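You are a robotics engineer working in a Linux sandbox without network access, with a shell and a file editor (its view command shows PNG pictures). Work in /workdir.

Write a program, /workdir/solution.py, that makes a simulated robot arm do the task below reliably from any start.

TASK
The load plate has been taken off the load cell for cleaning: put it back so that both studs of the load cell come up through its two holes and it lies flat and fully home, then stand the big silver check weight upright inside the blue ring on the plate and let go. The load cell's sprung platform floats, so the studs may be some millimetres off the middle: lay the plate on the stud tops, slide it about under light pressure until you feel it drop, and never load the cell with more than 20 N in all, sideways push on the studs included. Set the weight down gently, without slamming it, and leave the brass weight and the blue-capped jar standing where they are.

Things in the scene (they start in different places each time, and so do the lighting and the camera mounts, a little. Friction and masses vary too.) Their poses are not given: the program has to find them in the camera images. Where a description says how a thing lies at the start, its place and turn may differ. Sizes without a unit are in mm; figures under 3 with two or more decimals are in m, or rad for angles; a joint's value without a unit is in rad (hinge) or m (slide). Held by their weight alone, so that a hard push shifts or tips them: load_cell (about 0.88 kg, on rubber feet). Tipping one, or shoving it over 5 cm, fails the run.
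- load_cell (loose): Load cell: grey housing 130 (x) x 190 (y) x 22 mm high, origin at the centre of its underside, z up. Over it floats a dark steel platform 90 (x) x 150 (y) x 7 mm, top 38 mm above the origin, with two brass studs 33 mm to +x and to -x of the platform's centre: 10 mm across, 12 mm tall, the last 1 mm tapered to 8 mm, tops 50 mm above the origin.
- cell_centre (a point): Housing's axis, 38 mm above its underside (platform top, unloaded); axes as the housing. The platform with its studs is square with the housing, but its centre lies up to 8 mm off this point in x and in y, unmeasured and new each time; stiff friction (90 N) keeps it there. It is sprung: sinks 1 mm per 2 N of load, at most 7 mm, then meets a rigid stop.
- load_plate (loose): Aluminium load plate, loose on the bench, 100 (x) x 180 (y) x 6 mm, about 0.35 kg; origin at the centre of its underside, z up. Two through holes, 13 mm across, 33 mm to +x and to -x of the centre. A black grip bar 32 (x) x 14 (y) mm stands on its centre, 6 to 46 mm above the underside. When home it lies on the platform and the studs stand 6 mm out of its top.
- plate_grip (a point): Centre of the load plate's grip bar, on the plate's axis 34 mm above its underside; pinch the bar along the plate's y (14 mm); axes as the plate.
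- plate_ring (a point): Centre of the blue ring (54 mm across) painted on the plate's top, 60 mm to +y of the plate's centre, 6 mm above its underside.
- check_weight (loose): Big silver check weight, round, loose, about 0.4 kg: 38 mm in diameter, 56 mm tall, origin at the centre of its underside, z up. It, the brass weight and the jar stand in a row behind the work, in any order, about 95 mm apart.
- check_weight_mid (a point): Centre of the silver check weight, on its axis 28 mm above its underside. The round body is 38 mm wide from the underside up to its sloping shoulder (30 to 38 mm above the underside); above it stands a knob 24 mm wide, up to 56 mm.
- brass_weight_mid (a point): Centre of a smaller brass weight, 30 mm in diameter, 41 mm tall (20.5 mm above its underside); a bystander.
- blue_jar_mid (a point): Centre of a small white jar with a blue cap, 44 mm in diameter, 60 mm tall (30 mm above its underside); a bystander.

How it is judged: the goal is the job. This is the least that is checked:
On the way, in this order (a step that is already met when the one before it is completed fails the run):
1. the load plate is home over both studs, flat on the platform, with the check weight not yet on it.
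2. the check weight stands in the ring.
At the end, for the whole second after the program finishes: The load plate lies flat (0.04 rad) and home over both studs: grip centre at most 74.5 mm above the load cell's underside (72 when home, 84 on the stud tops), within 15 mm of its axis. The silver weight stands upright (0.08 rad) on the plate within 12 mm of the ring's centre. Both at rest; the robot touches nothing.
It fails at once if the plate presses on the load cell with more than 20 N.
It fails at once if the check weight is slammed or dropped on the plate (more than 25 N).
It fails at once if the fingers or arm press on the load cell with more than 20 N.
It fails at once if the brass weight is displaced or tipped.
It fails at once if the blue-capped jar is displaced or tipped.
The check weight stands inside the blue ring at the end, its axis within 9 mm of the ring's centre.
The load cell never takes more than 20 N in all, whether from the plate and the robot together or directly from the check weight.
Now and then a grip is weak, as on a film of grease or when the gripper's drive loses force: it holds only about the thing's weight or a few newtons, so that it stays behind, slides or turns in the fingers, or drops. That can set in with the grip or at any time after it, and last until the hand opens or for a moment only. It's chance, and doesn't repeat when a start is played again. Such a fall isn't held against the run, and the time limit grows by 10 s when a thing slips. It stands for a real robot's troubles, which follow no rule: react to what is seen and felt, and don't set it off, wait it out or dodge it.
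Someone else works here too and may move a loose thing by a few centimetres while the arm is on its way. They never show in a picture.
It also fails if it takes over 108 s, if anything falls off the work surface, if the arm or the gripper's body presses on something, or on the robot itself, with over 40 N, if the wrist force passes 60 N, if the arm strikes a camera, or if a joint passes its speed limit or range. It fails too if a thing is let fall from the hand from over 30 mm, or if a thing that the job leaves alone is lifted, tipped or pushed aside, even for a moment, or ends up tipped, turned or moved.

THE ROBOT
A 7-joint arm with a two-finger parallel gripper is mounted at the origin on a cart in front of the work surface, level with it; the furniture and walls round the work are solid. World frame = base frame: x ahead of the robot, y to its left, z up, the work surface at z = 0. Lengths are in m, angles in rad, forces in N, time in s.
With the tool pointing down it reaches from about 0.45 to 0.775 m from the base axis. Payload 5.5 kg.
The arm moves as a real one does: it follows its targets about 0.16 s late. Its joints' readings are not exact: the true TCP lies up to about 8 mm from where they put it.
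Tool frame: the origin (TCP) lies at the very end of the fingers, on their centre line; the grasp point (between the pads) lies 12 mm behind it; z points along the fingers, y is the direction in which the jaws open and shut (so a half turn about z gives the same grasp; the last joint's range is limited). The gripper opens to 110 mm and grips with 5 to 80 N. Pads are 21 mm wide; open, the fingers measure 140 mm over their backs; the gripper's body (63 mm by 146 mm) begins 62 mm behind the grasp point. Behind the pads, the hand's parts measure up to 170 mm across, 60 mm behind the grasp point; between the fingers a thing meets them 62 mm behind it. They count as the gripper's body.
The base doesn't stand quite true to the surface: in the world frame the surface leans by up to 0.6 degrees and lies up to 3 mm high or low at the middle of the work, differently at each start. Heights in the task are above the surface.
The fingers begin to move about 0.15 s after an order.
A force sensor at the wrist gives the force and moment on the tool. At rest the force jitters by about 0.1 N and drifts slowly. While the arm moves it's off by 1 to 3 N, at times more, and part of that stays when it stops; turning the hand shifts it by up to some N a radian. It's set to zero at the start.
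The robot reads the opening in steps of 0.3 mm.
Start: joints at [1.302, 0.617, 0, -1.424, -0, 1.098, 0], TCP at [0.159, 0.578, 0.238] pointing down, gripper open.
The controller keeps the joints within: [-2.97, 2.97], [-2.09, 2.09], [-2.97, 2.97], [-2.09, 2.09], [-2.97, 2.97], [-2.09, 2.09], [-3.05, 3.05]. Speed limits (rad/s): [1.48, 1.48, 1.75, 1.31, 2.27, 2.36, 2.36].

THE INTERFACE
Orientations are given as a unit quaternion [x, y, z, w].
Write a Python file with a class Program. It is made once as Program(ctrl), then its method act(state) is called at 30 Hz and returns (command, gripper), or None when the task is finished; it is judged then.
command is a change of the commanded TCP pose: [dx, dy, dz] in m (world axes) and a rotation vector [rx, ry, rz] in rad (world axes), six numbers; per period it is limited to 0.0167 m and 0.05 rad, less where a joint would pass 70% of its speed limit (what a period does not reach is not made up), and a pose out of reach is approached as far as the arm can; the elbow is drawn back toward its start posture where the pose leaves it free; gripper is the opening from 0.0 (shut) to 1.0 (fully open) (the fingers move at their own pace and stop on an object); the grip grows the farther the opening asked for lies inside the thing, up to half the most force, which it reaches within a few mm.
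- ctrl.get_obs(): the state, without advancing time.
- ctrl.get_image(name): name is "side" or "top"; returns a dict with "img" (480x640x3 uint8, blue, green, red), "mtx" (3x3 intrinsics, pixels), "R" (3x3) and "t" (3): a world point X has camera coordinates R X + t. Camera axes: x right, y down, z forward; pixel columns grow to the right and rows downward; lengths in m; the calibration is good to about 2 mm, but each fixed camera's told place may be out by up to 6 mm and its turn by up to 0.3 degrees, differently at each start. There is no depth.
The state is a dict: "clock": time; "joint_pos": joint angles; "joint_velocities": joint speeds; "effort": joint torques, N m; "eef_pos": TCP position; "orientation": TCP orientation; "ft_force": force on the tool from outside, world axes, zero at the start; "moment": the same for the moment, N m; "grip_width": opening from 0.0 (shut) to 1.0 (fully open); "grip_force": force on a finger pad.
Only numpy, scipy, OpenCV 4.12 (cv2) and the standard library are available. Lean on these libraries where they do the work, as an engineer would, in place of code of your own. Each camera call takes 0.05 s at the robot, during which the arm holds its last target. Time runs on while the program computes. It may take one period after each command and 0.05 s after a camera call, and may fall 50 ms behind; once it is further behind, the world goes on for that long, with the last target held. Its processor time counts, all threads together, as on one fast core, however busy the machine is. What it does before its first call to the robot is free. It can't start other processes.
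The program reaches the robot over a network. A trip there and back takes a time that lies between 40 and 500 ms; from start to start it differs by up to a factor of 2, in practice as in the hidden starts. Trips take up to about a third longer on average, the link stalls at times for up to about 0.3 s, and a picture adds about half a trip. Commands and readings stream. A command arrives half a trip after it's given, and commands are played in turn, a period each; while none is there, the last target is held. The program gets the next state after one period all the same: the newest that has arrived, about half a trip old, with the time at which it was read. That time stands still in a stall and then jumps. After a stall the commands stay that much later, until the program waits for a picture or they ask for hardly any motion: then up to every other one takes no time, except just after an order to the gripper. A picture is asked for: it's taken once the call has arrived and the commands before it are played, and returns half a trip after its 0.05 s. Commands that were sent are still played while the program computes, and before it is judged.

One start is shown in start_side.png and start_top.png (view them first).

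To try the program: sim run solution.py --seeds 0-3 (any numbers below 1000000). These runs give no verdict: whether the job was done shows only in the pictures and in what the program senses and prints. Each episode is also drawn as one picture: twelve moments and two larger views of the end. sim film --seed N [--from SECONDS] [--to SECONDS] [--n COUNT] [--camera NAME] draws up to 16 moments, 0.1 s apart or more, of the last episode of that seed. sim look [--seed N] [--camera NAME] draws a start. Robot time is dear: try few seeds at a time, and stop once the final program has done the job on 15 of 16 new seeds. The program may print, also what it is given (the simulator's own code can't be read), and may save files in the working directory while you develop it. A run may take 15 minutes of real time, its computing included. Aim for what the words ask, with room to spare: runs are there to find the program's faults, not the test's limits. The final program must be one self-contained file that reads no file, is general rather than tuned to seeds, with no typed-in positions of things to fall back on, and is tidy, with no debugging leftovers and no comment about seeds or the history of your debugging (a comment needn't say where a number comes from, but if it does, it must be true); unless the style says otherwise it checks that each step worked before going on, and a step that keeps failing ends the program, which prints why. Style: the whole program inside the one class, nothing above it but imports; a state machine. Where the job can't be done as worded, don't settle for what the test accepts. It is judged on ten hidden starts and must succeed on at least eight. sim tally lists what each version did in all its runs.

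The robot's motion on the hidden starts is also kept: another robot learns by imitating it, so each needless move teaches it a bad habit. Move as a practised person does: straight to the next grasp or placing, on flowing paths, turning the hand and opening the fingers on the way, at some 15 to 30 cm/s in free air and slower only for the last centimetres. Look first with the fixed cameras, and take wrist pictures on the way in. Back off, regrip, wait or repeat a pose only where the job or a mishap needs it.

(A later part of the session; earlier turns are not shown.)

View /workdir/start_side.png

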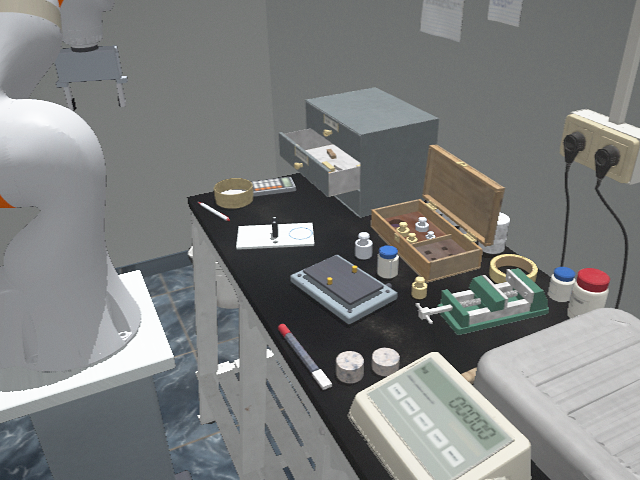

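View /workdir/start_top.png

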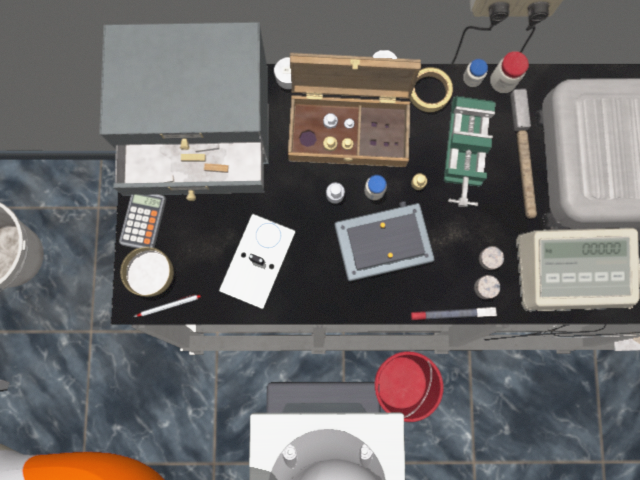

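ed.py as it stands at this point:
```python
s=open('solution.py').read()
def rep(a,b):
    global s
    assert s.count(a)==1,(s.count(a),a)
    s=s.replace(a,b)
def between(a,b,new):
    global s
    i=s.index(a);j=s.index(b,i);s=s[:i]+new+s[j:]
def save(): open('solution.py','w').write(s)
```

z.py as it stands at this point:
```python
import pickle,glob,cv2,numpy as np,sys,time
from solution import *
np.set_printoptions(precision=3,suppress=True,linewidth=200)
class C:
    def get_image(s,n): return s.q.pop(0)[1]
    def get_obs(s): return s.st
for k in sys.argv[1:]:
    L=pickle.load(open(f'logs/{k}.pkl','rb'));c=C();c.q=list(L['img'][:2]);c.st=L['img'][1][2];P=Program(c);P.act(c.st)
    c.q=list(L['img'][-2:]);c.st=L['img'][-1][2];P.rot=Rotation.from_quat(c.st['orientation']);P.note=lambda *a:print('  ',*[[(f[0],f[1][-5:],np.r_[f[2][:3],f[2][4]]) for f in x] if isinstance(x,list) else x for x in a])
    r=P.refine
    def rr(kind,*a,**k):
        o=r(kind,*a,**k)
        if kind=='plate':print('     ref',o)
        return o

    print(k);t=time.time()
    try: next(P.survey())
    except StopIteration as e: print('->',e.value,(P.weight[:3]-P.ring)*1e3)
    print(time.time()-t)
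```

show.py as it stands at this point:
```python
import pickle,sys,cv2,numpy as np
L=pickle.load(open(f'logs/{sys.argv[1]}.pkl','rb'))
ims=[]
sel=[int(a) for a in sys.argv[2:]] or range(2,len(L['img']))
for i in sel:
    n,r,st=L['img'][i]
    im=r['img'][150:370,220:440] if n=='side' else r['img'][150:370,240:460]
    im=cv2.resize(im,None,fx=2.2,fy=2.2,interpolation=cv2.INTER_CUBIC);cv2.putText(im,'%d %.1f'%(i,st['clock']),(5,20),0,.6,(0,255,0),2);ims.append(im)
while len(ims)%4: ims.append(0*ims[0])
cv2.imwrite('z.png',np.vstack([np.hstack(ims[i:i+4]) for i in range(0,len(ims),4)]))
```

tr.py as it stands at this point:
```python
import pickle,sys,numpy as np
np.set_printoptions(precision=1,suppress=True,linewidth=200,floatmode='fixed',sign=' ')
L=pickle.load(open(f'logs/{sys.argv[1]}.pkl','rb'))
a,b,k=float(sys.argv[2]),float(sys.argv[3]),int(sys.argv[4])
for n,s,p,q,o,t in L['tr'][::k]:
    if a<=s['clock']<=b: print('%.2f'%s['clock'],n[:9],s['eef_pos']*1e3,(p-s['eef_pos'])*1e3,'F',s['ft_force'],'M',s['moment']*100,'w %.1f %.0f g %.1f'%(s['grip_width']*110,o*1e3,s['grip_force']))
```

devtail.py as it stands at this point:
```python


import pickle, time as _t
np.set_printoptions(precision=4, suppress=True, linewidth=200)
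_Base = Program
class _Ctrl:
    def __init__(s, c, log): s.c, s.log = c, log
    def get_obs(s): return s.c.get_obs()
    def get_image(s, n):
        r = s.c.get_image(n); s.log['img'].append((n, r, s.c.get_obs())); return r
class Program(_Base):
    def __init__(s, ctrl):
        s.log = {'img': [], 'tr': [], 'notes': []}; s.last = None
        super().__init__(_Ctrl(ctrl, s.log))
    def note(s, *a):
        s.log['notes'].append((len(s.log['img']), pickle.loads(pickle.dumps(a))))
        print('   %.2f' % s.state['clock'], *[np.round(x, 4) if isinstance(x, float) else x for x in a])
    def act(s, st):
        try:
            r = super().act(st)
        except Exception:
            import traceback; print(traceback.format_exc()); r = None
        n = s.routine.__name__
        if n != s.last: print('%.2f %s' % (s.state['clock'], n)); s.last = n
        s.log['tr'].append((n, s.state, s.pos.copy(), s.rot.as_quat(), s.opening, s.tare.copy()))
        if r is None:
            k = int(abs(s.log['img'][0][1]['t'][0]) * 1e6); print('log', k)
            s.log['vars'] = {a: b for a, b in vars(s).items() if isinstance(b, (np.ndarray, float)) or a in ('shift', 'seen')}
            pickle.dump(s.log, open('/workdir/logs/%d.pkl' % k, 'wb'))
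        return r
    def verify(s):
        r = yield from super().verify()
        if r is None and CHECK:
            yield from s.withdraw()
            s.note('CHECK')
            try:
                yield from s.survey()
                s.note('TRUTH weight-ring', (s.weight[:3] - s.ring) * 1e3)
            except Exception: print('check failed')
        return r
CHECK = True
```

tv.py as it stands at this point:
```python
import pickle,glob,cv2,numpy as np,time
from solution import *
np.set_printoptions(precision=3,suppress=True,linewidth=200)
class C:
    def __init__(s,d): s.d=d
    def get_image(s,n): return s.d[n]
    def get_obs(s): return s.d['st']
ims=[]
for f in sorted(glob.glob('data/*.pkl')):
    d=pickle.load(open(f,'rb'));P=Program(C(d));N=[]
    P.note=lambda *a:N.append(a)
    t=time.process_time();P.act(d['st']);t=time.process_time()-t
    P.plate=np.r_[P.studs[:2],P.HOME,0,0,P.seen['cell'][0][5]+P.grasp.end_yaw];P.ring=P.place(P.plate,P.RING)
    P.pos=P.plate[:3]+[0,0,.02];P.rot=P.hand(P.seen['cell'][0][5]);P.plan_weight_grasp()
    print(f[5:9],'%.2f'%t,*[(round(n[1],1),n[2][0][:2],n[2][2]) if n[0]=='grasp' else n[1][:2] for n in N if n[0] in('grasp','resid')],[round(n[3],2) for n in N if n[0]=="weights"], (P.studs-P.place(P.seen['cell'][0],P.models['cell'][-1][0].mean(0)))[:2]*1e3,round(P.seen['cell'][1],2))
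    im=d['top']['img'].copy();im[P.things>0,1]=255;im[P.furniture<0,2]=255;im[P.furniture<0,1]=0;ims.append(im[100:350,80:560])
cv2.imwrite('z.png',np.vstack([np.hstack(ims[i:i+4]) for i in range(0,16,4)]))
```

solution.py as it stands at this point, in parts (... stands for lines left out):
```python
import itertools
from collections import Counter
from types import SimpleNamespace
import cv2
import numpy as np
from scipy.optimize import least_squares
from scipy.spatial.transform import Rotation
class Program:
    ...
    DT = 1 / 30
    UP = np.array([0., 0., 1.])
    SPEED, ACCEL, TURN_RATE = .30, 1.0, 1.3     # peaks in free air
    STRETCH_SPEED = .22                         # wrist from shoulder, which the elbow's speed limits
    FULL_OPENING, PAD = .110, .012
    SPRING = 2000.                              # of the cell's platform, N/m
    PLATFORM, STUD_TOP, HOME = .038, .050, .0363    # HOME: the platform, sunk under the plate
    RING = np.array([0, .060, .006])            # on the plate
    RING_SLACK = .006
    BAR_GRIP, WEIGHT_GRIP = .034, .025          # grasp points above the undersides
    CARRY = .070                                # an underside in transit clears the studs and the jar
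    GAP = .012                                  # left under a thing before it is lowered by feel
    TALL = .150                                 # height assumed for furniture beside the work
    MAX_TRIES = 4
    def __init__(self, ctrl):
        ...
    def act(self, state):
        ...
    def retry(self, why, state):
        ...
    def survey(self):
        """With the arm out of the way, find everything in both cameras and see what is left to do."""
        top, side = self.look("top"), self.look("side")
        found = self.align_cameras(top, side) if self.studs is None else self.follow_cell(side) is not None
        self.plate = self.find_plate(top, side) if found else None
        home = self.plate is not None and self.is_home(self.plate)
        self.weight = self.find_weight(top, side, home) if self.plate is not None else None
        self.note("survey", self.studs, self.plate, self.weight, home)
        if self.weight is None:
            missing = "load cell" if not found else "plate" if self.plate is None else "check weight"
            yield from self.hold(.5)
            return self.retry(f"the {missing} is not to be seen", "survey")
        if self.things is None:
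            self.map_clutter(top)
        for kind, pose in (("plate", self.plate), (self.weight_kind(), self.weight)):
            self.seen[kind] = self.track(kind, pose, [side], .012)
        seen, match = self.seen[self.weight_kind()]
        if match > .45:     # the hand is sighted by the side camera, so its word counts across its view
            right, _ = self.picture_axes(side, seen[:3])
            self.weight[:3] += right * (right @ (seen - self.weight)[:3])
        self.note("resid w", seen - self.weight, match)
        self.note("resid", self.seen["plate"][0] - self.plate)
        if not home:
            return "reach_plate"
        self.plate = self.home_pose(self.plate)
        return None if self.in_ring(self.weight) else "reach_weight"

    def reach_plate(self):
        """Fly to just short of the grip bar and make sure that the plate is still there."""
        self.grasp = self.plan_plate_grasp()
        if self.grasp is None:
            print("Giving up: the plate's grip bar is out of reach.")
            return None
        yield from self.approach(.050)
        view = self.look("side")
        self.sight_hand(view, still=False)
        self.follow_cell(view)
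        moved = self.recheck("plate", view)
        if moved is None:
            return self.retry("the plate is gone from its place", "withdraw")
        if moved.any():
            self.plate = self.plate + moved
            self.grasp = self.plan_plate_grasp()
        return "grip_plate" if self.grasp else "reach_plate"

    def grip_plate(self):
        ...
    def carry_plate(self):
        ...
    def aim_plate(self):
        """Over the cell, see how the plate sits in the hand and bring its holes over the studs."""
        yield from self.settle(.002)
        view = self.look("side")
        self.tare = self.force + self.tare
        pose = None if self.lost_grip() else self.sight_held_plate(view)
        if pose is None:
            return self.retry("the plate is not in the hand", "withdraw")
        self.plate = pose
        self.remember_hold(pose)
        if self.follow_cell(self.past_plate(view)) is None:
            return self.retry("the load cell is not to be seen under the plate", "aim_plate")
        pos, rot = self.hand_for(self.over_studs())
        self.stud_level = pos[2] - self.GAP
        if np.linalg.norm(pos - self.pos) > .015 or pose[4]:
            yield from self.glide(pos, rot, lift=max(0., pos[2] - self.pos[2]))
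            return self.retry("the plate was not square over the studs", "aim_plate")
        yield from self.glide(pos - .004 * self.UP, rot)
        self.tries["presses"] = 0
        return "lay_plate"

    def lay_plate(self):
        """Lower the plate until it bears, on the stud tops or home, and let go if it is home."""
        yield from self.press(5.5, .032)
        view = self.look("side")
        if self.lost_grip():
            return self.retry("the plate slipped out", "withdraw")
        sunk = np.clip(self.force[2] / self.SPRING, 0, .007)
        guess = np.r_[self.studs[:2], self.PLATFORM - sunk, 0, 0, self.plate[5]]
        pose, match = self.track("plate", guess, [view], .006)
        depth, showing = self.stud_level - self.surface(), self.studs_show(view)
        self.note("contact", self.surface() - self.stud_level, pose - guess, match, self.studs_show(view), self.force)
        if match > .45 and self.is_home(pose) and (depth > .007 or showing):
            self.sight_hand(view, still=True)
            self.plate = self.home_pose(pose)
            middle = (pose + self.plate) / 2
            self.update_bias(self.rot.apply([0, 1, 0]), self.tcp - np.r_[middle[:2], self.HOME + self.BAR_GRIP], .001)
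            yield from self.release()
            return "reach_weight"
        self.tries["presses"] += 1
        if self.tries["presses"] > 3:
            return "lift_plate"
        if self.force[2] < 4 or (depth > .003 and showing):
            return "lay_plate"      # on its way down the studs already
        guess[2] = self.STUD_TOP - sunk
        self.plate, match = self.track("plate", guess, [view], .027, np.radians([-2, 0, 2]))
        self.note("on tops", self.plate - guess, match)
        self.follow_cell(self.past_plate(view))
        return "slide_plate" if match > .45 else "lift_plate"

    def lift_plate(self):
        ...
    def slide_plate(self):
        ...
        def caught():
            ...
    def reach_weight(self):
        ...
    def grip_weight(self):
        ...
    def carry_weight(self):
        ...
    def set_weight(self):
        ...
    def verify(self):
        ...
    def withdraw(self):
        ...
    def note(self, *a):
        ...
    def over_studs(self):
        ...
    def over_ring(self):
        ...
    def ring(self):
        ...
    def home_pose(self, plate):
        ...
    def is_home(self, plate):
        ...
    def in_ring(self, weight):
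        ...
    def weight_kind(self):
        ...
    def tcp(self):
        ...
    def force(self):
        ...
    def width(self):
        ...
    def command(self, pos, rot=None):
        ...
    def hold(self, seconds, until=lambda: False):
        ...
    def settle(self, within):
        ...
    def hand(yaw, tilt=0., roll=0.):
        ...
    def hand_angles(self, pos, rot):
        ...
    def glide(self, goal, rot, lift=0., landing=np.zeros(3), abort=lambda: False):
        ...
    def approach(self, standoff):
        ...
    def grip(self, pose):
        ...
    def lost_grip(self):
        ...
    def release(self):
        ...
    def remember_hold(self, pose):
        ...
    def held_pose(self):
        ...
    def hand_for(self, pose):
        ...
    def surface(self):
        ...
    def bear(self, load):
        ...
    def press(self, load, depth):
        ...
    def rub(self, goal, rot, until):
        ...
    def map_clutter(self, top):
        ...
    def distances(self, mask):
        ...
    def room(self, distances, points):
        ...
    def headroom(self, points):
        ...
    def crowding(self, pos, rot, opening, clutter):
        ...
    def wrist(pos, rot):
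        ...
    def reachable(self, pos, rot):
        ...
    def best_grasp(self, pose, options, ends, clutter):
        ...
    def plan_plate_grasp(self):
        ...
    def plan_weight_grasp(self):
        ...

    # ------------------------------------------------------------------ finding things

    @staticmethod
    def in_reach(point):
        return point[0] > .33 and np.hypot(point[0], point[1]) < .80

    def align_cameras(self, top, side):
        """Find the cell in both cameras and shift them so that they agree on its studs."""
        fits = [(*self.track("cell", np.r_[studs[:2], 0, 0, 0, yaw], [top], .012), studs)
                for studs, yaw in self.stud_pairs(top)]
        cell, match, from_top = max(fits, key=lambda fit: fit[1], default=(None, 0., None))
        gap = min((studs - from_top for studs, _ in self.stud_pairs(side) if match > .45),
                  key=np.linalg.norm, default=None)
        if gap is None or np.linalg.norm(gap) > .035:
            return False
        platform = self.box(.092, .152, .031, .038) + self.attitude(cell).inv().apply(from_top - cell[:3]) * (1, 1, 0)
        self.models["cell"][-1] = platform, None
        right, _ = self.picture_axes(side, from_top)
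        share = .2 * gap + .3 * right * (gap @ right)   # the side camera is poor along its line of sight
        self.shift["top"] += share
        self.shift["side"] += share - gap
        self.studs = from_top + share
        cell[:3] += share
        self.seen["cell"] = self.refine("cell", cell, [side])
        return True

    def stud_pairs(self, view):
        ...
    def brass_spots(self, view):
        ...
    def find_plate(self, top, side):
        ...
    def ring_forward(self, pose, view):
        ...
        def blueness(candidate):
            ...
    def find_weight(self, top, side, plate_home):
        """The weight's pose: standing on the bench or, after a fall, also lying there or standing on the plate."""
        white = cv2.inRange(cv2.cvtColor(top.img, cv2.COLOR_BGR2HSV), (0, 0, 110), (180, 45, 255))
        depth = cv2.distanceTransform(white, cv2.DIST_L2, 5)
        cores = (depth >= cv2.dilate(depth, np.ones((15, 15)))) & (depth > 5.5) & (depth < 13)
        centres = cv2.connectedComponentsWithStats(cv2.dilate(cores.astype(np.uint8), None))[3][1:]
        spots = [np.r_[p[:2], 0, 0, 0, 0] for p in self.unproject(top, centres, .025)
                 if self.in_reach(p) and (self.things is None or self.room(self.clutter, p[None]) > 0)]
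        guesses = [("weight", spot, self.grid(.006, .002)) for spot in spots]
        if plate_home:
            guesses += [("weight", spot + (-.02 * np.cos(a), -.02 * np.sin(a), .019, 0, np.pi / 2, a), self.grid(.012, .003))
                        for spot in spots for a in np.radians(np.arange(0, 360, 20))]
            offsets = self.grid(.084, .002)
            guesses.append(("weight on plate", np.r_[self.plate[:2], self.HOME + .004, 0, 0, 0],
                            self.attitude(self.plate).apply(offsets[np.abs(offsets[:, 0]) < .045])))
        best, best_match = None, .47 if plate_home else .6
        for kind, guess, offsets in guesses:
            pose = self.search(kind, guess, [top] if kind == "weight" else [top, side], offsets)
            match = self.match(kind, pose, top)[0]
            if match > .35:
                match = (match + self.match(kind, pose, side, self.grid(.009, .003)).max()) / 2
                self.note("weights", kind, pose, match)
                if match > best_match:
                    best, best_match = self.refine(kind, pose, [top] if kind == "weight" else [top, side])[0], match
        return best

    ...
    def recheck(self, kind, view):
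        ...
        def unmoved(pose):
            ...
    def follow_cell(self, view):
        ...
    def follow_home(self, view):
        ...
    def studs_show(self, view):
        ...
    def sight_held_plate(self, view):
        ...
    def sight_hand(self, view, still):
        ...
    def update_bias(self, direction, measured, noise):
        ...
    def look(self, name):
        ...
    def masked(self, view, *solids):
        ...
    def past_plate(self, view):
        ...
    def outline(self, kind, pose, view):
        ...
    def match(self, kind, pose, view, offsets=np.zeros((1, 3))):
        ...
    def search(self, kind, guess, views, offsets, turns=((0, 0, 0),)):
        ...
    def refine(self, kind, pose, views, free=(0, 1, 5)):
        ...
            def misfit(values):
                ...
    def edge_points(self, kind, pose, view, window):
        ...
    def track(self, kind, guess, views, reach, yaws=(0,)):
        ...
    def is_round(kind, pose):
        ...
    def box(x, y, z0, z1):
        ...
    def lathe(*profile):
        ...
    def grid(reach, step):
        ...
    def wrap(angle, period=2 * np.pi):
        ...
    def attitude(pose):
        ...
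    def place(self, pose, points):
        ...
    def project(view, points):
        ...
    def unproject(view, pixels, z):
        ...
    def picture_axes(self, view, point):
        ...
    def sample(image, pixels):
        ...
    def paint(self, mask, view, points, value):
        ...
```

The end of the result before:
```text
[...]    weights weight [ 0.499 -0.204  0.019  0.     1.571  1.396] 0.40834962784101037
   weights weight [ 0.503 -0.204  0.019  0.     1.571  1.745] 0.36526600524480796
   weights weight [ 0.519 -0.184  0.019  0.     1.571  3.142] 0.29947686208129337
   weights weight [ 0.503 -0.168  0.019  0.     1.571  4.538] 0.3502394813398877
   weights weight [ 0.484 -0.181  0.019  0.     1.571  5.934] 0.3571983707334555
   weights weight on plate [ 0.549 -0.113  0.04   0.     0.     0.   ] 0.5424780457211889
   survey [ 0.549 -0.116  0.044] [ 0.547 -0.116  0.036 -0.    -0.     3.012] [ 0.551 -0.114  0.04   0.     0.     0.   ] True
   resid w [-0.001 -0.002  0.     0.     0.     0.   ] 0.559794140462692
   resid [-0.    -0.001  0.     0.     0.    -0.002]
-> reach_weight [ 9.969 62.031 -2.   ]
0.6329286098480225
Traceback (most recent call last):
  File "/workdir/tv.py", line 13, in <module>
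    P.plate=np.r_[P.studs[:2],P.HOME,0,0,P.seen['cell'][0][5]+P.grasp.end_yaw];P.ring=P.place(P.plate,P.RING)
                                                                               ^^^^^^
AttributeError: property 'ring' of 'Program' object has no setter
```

```bash
cd /workdir; python3 - <<'E'
from ed import *
between('''        found = self.align_cameras(top, side) if''','''        if self.things is None:''','''        if self.studs is None and not self.align_cameras(top, side):
            return (yield from self.look_again("load cell"))
        self.plate = self.find_plate(top, side)
        if self.plate is None:
            return (yield from self.look_again("plate"))
        if self.things is not None:
            self.follow_cell(self.past_plate(side))
        home = self.is_home(self.plate)
        self.weight = self.find_weight(top, side, home)
        self.note("survey", self.studs, self.plate, self.weight, home)
        if self.weight is None:
            return (yield from self.look_again("check weight"))
''')
rep('''    def reach_plate(self):''','''    def look_again(self, missing):
        yield from self.hold(.5)
        return self.retry(f"the {missing} is not to be seen", "survey")

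    def reach_plate(self):''')
rep('''        self.follow_cell(view)
        moved = self.recheck("plate", view)''','''        self.follow_cell(self.past_plate(view))
        moved = self.recheck("plate", view)''')
rep('''        guesses = [("weight", spot, self.grid(.006''','''        spots = [spot for spot in spots if not self.covers(self.plate, spot)]
        guesses = [("weight", spot, self.grid(.006''')
rep('''            offsets = self.grid(.084, .002)
''','''            offsets = self.grid(.084, .002)
            offsets = offsets[(np.abs(offsets[:, 0]) < .045) & (np.abs(offsets[:, 1]) > .025)]
''')
rep("apply(offsets[np.abs(offsets[:, 0]) < .045])","apply(offsets)")
rep('''    def align_cameras(''','''    def covers(self, plate, spot):
        return (np.abs(self.attitude(plate).inv().apply(spot[:3] - plate[:3])[:2]) < (.055, .095)).all()

    def align_cameras(''')
save()
E
python3 z.py 29198 19851 21197 20605 | grep -E "^->|plate"; sed -i 's/;P.ring=P.place(P.plate,P.RING)//' tv.py;python3 tv.py | sed 's/np.float..//g;s/array//g' | cut -c1-140
python3 - <<'E'
s=open('/workdir/devtail.py').read()
s=s.replace("        n = s.routine.__name__\n","""        n = s.routine.__name__
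        if n != s.last: s.t0 = s.state['clock']
        if FAULT and r is not None and n == FAULT[0] and not getattr(s, 'spent', 0):
            dt = s.state['clock'] - s.t0
            if FAULT[1] < dt: r = (r[0], min(1., s.grasp.opening / .11)); s.inj = getattr(s, 'inj', 0) + 1
            if getattr(s, 'inj', 0) > FAULT[2]: s.spent = 1; print('INJECTED')
""").replace("        s.log['notes']","        if a[0] in QUIET: return\n        s.log['notes']")
s+="FAULT = None\nQUIET = ('resid', 'resid w', 'weights')\n"
open('/workdir/devtail.py','w').write(s)
E
(cat solution.py devtail.py; echo "FAULT=('carry_plate',1.05,8)") > dev.py;  sim run dev.py --seeds 6 ; (cat solution.py devtail.py; echo "FAULT=('carry_weight',.55,8)") > dev2.py;  sim run dev2.py --seeds 7
```

```text
   weights weight on plate [0.507 0.037 0.04  0.    0.    0.   ] 0.5698799835637426
-> reach_weight [ 2.603  7.037 -2.   ]
   weights weight on plate [ 0.505 -0.026  0.04   0.     0.     0.   ] 0.5313075515944976
-> None [ 1.887  1.298 -2.   ]
   weights weight on plate [ 0.534 -0.183  0.04   0.     0.     0.   ] 0.5460396000019294
-> reach_weight [-6.767 -8.026 -2.   ]
c0_1 0.41 [ 0.    -0.001] ((0.9), ([-0.079,  0.   ]), 0.014) ((0.3), ([-0.304,  0.   ]), 0.038) [(0.34), (0.84), (0.47), (0.55)] [-0.008 -1.
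c10_ 0.40 [-0.001  0.003] ((0.7), ([-0.123,  0.   ]), 0.014) ((0.0), ([-0.183,  0.   ]), 0.038) [(0.35), (0.83), (0.31), (0.46), (0.52)] [-0
c11_ 0.41 [-0.001  0.001] ((0.6), ([0.826, 0.   ]), 0.014) ((0.0), ([0.191, 0.   ]), 0.038) [(0.31), (0.76), (0.47), (0.52)] [-0.379 -0.15 ]
c12_ 0.41 [-0.002 -0.005] ((0.8), ([0.101, 0.   ]), 0.014) ((1.2), ([-1.202,  0.   ]), 0.038) [(0.36), (0.8), (0.2), (0.43), (0.52)] [ 0.461
c13_ 0.50 [0. 0.] ((1.2), ([1.578, 0.   ]), 0.014) ((0.8), ([-1.697,  0.   ]), 0.038) [(0.36), (0.82), (0.43), (0.52)] [0.261 0.213] 0.87
c14_ 0.43 [ 0.    -0.004] ((0.6), ([0.214, 0.   ]), 0.014) ((2.8), ([-0.339, -0.262]), 0.038) [(0.33), (0.81), (0.47), (0.53)] [-0.681 -1.46
c15_ 0.50 [0.003 0.001] ((0.9), ([0.583, 0.   ]), 0.014) ((0.5), ([0.805, 0.   ]), 0.038) [(0.34), (0.84), (0.24), (0.45), (0.52)] [-0.062 -
c1_2 0.43 [-0.     0.003] ((5.3), ([ 0.501, -0.209]), 0.014) ((3.6), ([0.276, 0.   ]), 0.038) [(0.36), (0.73), (0.44), (0.35), (0.5)] [-0.48
c2_2 0.45 [0.001 0.002] ((0.8), ([0.091, 0.   ]), 0.014) ((0.0), ([-0.205,  0.   ]), 0.038) [(0.35), (0.8), (0.33), (0.46), (0.33), (0.53)] 
c3_1 0.52 [ 0.001 -0.002] ((2.9), ([1.981, 0.209]), 0.014) ((0.0), ([0.043, 0.   ]), 0.038) [(0.37), (0.84), (0.31), (0.44), (0.51)] [-0.302
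c4_2 0.45 [-0.001  0.001] ((0.8), ([0.057, 0.   ]), 0.014) ((0.4), ([0.577, 0.   ]), 0.038) [(0.35), (0.81), (0.25), (0.48), (0.53)] [ 0.252
c5_2 0.44 [-0.     0.007] ((0.7), ([0.159, 0.   ]), 0.014) ((2.6), ([ 0.41 , -0.262]), 0.038) [(0.35), (0.81), (0.22), (0.45), (0.52)] [0.79
c6_2 0.37 [0.001 0.003] ((0.8), ([-0.114,  0.   ]), 0.014) ((0.0), ([0.063, 0.   ]), 0.038) [(0.4), (0.81), (0.41), (0.51)] [-0.094  0.429] 
c7_8 0.46 [ 0.001 -0.   ] ((2.0), ([ 1.283, -0.209]), 0.014) ((0.0), ([-0.095,  0.   ]), 0.038) [(0.35), (0.81), (0.33), (0.46), (0.53)] [-2
c8_1 0.43 [-0.    -0.003] ((0.6), ([0.688, 0.   ]), 0.014) ((0.0), ([0.141, 0.   ]), 0.038) [(0.34), (0.81), (0.42), (0.52), (0.28)] [-0.659
c9_2 0.41 [-0.002 -0.001] ((0.6), ([0.417, 0.   ]), 0.014) ((0.0), ([0.212, 0.   ]), 0.038) [(0.35), (0.81), (0.37), (0.3), (0.28), (0.43), 
seed 6: ran (45.67 s, 0.62 s of it while the program computed)
  peaks (forces smoothed over 0.04 s; joint_speed as a share of its limit): {'wrist_N': 5.53, 'joint_speed': 0.45}
  printed:
       0.49 survey [ 0.4763 -0.1472  0.044 ] [ 0.5645  0.1061  0.     -0.     -0.     -1.8589] [ 0.6187 -0.0435  0.      0.      0.      0.    ] False
       0.49 grasp 1.9798 (array([ 1.2826, -0.2094,  0.    ]), np.float64(3.046192236919758), 0.014)
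    0.49 reach_plate
       4.71 hand -0.0092 -0.0074 0.6007
       4.71 recheck cell [ 0.0004 -0.0001  0.      0.      0.     -0.0017] 0.829 0.8351
       4.71 recheck plate [ 0.0002  0.0001  0.      0.      0.     -0.0014] 0.7253 0.7949
    4.71 grip_plate
       6.10 grip 0.0138 39.9453 [-0.0068  0.0031  0.    ]
    6.10 carry_plate
    7.3 s: the plate slipped out.
       7.31 grasp 1.9512 (array([ 1.2826, -0.2094,  0.    ]), np.float64(3.046192236919758), 0.014)
    7.31 reach_plate
       8.03 hand -0.0091 -0.0027 0.6086
       8.03 recheck cell [ 0.0004 -0.0002  0.      0.      0.     -0.0015] 0.8279 0.8351
       8.03 recheck plate [-0.     -0.0002  0.      0.      0.     -0.0081] 0.7205 0.7949
    8.03 grip_plate
       9.41 grip 0.0138 40.0229 [-0.0075  0.0034  0.    ]
    9.41 carry_plate
    INJECTED
    11.7 s: the plate slipped out.
    11.71 withdraw
       15.84 recheck cell [ 0.0005 -0.0001  0.      0.      0.     -0.0014] 0.8306 0.8351
       15.84 survey [ 0.4763 -0.1472  0.044 ] [ 0.4723  0.0203  0.0233  0.2434  0.0038 -2.3853] [ 0.6188 -0.0437  0.      0.      0.      0.    ] False
       15.84 grasp 0.7082 (array([ 0.7563, -0.0038, -0.2434]), np.float64(3.046192236919758), 0.014)
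    15.84 reach_plate
       18.78 hand -0.0047 -0.0094 0.6317
       18.78 recheck cell [ 0.0005 -0.0001  0.      0.      0.     -0.0027] 0.8304 0.8351
       18.78 recheck plate [-0.      0.      0.      0.      0.     -0.0002] 0.7661 0.7877
    18.78 grip_plate
       20.88 SHORT [-0.0039 -0.0001 -0.0012]
       22.01 grip 0.0138 39.9954 [-0.006   0.0033  0.    ]
    22.01 carry_plate
    24.08 aim_plate
       24.69 held [-0.0015 -0.0036  0.      0.      0.     -0.002 ] 0.8609 0.0177 0.8626
       24.69 recheck cell [-0.0028  0.0001  0.      0.      0.      0.0309] 0.8318 0.8351
       24.69 wide cell [-0.0028  0.0001  0.      0.      0.      0.0309] 0.8318
    24.97 lay_plate
       26.63 contact 0.0002 [0.0072 0.0074 0.     0.     0.     0.039 ] 0.4779 False [-1.084   0.7794  8.0066]
       26.63 on tops [0.0007 0.0002 0.     0.     0.     0.0282] 0.8193
       26.63 recheck cell [-0.0001 -0.      0.      0.      0.      0.0003] 0.8312 0.8318
    26.63 slide_plate
       29.20 slid -0.0016 [1.1548 1.0091 1.3513] [ 0.0029 -0.0007]
    29.20 lay_plate
       30.70 contact -0.0115 [ 0.0031 -0.0002  0.      0.      0.      0.0005] 0.8024 True [-0.8522  0.3256  7.8714]
       30.70 hand -0.006 0.002 0.7128
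       31.05 grasp 0.0 (array([-0.0578,  0.    ,  0.    ]), np.float64(0.0), 0.038)
    31.05 reach_weight
       33.00 hand -0.0076 -0.0047 0.6572
       33.00 recheck cell [0.     0.0001 0.     0.     0.     0.0011] 0.8417 0.8318
       33.00 recheck weight [0.0002 0.0004 0.     0.     0.     0.    ] 0.7811 0.8236
    33.00 grip_weight
       34.36 grip 0.0365 40.7416 [-0.0041  0.0061 -0.0002]
    34.36 carry_weight
    36.18 set_weight
       36.83 recheck cell [-0.0001 -0.      0.      0.      0.     -0.0005] 0.8337 0.8318
       38.31 set True -0.0108 [-1.2555 -0.0989  5.1749]
    39.38 verify
       39.88 final [-0.0049 -0.0012  0.      0.      0.      0.    ] 0.5019 0.5019
       43.52 CHECK
       44.17 recheck cell [ 0.0003 -0.0001  0.      0.      0.     -0.0041] 0.847 0.8318
       44.17 survey [ 0.4735 -0.1469  0.044 ] [ 0.475  -0.1473  0.0363 -0.     -0.      3.0728] [ 0.4624 -0.2108  0.0403  0.      0.      0.    ] True
       44.17 TRUTH weight-ring [-8.087  -3.6051 -2.    ]
    log 8071
seed 6 drawn, picture: /workdir/pics/film_26_6.png
1 run
seed 7: stopped at 24.90 s: the force at the wrist passed 60 N (24.9 s, 0.17 s of it while the program computed)
  peaks (forces smoothed over 0.04 s; joint_speed as a share of its limit): {'wrist_N': 70.05, 'joint_speed': 0.51}
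  printed:
       0.37 survey [ 0.467  -0.0818  0.044 ] [0.53   0.1542 0.     0.     0.     3.0275] [ 0.586  -0.1855  0.      0.      0.      0.    ] False
       0.37 grasp 0.814 (array([-0.1141,  0.    ,  0.    ]), np.float64(3.204141897054632), 0.014)
    0.37 reach_plate
       3.84 hand -0.0039 -0.009 0.5411
       3.84 recheck cell [-0.     -0.      0.      0.      0.     -0.0001] 0.8334 0.8292
       3.84 recheck plate [ 0.0003  0.0001  0.      0.      0.     -0.0024] 0.8285 0.8673
    3.84 grip_plate
       5.08 grip 0.0138 40.0302 [-0.0029  0.0012  0.    ]
    5.08 carry_plate
    6.80 aim_plate
       7.27 held [-0.0017 -0.0001  0.      0.      0.     -0.0024] 0.8092 0.0051 0.8121
       7.27 recheck cell [-0.0003 -0.      0.      0.      0.      0.002 ] 0.8055 0.8292
    7.43 lay_plate
       8.88 contact -0.0029 [0.0064 0.0121 0.     0.     0.     0.0136] 0.7561 False [0.6551 3.2538 5.8889]
       8.88 on tops [-0.0012 -0.0041  0.      0.      0.     -0.0012] 0.7754
       8.88 recheck cell [-0.0003 -0.      0.      0.      0.      0.0028] 0.8026 0.8292
    8.88 slide_plate
       9.26 slid -0.0029 [ 0.6686  2.2307 -0.5334] [-0.0005 -0.002 ]
    9.26 lay_plate
       10.46 contact -0.0106 [ 0.0001 -0.0003  0.      0.      0.      0.0073] 0.7807 True [-1.1852 -0.8845  7.6175]
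       10.46 hand -0.0029 -0.0008 0.6627
       10.78 grasp 0.0 (array([0.0686, 0.    , 0.    ]), np.float64(0.0), 0.038)
    10.78 reach_weight
       12.72 hand -0.002 -0.0057 0.4986
       12.72 recheck cell [-0.0003 -0.0002  0.      0.      0.      0.0021] 0.7906 0.8292
       12.72 recheck weight [-0.0001 -0.      0.      0.      0.      0.    ] 0.7145 0.798
    12.72 grip_weight
       13.99 grip 0.0362 39.9205 [-0.0015  0.0032 -0.0024]
    13.99 carry_weight
    INJECTED
    16.3 s: the weight slipped out.
    16.29 withdraw
       20.17 recheck cell [-0.0003 -0.      0.      0.      0.     -0.0016] 0.7948 0.8292
       20.17 survey [ 0.467  -0.0818  0.044 ] [ 0.4671 -0.0822  0.0363 -0.     -0.     -3.0797] [ 0.5912 -0.1559  0.019   0.      1.5708  1.8514] True
       20.17 grasp 118.5455 (array([1.8514, 0.7854, 0.    ]), np.float64(1.8325957145940461), 0.038)
    20.17 reach_weight
       24.25 hand 0.0023 -0.0109 0.6688
       24.25 recheck cell [-0.0002 -0.0001  0.      0.      0.     -0.0013] 0.7911 0.8292
       24.25 recheck weight [-0.0001 -0.      0.      0.      0.     -0.0013] 0.7146 0.7162
    24.25 grip_weight
seed 7 drawn, picture: /workdir/pics/film_27_7.png
1 run
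```

```bash
cd /workdir; python3 show.py 8071 5 6 7 8 9 10 11 12 ; python3 tr.py 8071 18.7 22.3 6; python3 tr.py 8071 6 7.3 3; python3 - <<'E'
import pickle,cv2,numpy as np
L=pickle.load(open(f'/workdir/logs/8071.pkl','rb'));R=L['vars']['studs']+[0,-.06,0];ims=[]
for i in (-3,-2,-1):
    n,r,_=L['img'][i];u=r['mtx']@(r['R']@(R-L['vars']['shift'][n]+[0,0,.02])+r['t']);u=(u[:2]/u[2]).astype(int)
    ims.append(cv2.resize(r['img'][u[1]-32:u[1]+32,u[0]-40:u[0]+40],None,fx=7,fy=7,interpolation=cv2.INTER_CUBIC))
cv2.imwrite('/workdir/z2.png',np.hstack(ims))
for n,s,*_ in L['tr'][::5]:
    if 19<s['clock']<21: print(s['joint_pos'].round(2))
E
```

View /workdir/pics/film_27_7.png

View /workdir/z.png

View /workdir/z2.png

```text
18.78 grip_plat [ 456.0   36.9   97.5] [-2.9 -0.7 -4.2] F [ 0.4 -0.3 -0.4] M [28.0 24.7 -1.2] w 48.0 48 g 0.0
18.98 grip_plat [ 456.5   36.3   94.7] [ -0.1  -2.6 -14.5] F [ 0.0 -0.1  0.2] M [27.5 24.4 -0.2] w 48.0 48 g 0.0
19.18 grip_plat [ 458.2   35.8   91.7] [  2.6  -6.5 -36.8] F [-0.5  0.3  1.8] M [28.4 22.9 -1.0] w 48.0 48 g 0.0
19.38 grip_plat [ 461.7   32.7   74.3] [  0.9  -5.3 -29.6] F [ 0.3 -0.2  0.4] M [27.0 24.2 -0.8] w 48.0 48 g 0.0
19.58 grip_plat [ 465.2   28.9   53.4] [-2.6 -1.5 -8.7] F [ 0.5 -0.5 -0.4] M [27.3 24.3 -0.6] w 48.0 48 g 0.0
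19.78 grip_plat [ 466.3   27.7   46.7] [-3.7 -0.3 -2.0] F [ 0.4 -0.1  0.1] M [ 28.4  23.8   0.1] w 48.0 48 g 0.0
19.98 grip_plat [ 466.4   27.6   46.0] [-3.9 -0.2 -1.3] F [ 0.0  0.0  0.4] M [28.2 24.1 -0.2] w 48.0 48 g 0.0
20.15 grip_plat [ 466.5   27.6   45.9] [-3.9 -0.1 -1.2] F [ 0.1  0.2  0.5] M [29.4 24.7 -0.5] w 48.0 48 g 0.0
20.38 grip_plat [ 466.5   27.6   45.9] [-3.9 -0.1 -1.2] F [ 0.1  0.0  0.4] M [28.9 23.9 -0.2] w 48.0 48 g 0.0
20.58 grip_plat [ 466.5   27.6   45.9] [-3.9 -0.1 -1.2] F [ 0.0  0.1  0.5] M [29.2 23.7 -0.7] w 48.0 48 g 0.0
20.78 grip_plat [ 466.5   27.6   45.9] [-3.9 -0.1 -1.2] F [ 0.1  0.1  0.6] M [28.0 24.3 -0.4] w 48.0 48 g 0.0
20.98 grip_plat [ 466.5   27.6   45.9] [-3.7 -0.1 -1.1] F [ 0.1  0.0  0.4] M [29.1 23.6 -0.3] w 48.0 48 g 0.0
21.18 grip_plat [ 466.1   27.6   45.8] [-3.5 -0.2 -1.1] F [ 0.6 -0.0  0.3] M [28.6 20.7 -0.2] w 48.0 48 g 0.0
21.38 grip_plat [ 463.2   27.4   44.9] [-0.6 -0.0 -0.2] F [ 0.2 -0.0  0.2] M [27.6 25.2 -1.7] w 48.0 48 g 0.0
21.58 grip_plat [ 462.6   27.4   44.7] [-0.1 -0.0 -0.0] F [ 0.1 -0.1  0.3] M [28.3 24.6 -0.9] w 48.0 0 g 0.0
21.78 grip_plat [ 462.6   27.4   44.7] [-0.0 -0.0 -0.0] F [ 0.2  0.0  0.4] M [28.1 23.7 -0.9] w 48.0 0 g 0.0
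21.98 grip_plat [ 462.5   27.4   44.7] [-0.0  0.0 -0.0] F [ 0.3 -0.2  0.4] M [27.7 24.1 -0.6] w 15.9 0 g 0.0
22.18 carry_pla [ 462.5   27.4   44.7] [ 0.0 -0.0 16.0] F [ 0.3  0.2 -1.8] M [ 36.4  28.4   1.4] w 13.8 0 g 40.0
6.01 grip_plat [ 558.4  111.5   22.3] [ 0.0  0.0 -0.1] F [-0.1  0.1  0.1] M [-28.1   9.9   0.6] w 41.3 0 g 0.0
6.10 carry_pla [ 558.5  111.5   22.3] [-0.0  0.0  0.5] F [-0.4 -0.5  2.8] M [-6.1 31.7 -2.8] w 13.8 0 g 39.9
6.21 carry_pla [ 558.4  111.5   22.3] [ 0.0 -0.0  7.6] F [ 0.1 -0.5  2.9] M [-6.3 51.4  2.2] w 13.8 0 g 39.9
6.31 carry_pla [ 558.4  111.5   22.3] [  0.0   0.0  20.6] F [ 0.0 -0.7  2.0] M [-20.9  46.3   6.1] w 13.8 0 g 28.3
6.41 carry_pla [ 558.3  111.5   22.8] [  0.2   0.0  36.0] F [-1.2  0.2 -1.1] M [-22.9  60.8   8.9] w 13.8 0 g 23.7
6.50 carry_pla [ 558.2  111.5   26.3] [ 0.0 -0.6 48.0] F [-0.4  0.4 -3.7] M [-29.8  25.1  -0.3] w 13.8 0 g 23.7
6.61 carry_pla [ 558.3  111.6   36.3] [-1.9 -6.0 50.2] F [ 0.3 -0.5 -3.3] M [-33.2  12.2  -3.3] w 13.8 0 g 23.7
6.71 carry_pla [ 558.4  111.6   49.6] [ -5.4 -16.3  42.5] F [-0.5  0.7 -1.6] M [-30.0   7.8   0.7] w 9.1 0 g 0.0
6.80 carry_pla [ 558.5  111.2   63.3] [ -8.7 -25.2  29.0] F [ 0.7  0.8  1.0] M [-23.7   7.0   0.2] w 1.5 0 g 0.0
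6.91 carry_pla [ 557.4  107.9   77.9] [ -8.5 -24.5  14.4] F [ 0.4  0.4  0.9] M [-19.4   6.7   0.8] w 0.6 48 g 0.0
7.00 carry_pla [ 555.3  101.3   86.3] [ -6.4 -17.9   6.0] F [-0.3  0.4  1.8] M [-22.1   9.3   0.9] w 0.6 48 g 0.0
7.11 carry_pla [ 552.0   91.9   90.5] [-3.1 -8.5  1.8] F [-0.9 -0.3  1.2] M [-30.3  14.2  -0.3] w 0.6 48 g 0.0
7.21 carry_pla [ 550.1   86.4   91.7] [-1.1 -3.0  0.6] F [-0.2 -0.8  0.1] M [-30.3  15.5   0.2] w 0.6 48 g 0.0
[ 0.36  0.56 -0.19 -2.07 -0.28  0.4  -0.3 ]
[ 0.36  0.59 -0.19 -2.06 -0.28  0.38 -0.3 ]
[ 0.35  0.63 -0.19 -2.06 -0.28  0.34 -0.3 ]
[ 0.35  0.68 -0.2  -2.05 -0.28  0.31 -0.29]
[ 0.35  0.69 -0.2  -2.04 -0.28  0.3  -0.29]
[ 0.35  0.69 -0.2  -2.04 -0.28  0.3  -0.29]
[ 0.35  0.69 -0.2  -2.04 -0.28  0.3  -0.29]
[ 0.35  0.69 -0.2  -2.04 -0.28  0.3  -0.29]
[ 0.35  0.69 -0.2  -2.04 -0.28  0.3  -0.29]
[ 0.35  0.69 -0.2  -2.04 -0.28  0.3  -0.29]
[ 0.35  0.69 -0.2  -2.04 -0.28  0.3  -0.29]
[ 0.35  0.69 -0.2  -2.04 -0.28  0.3  -0.29]
```

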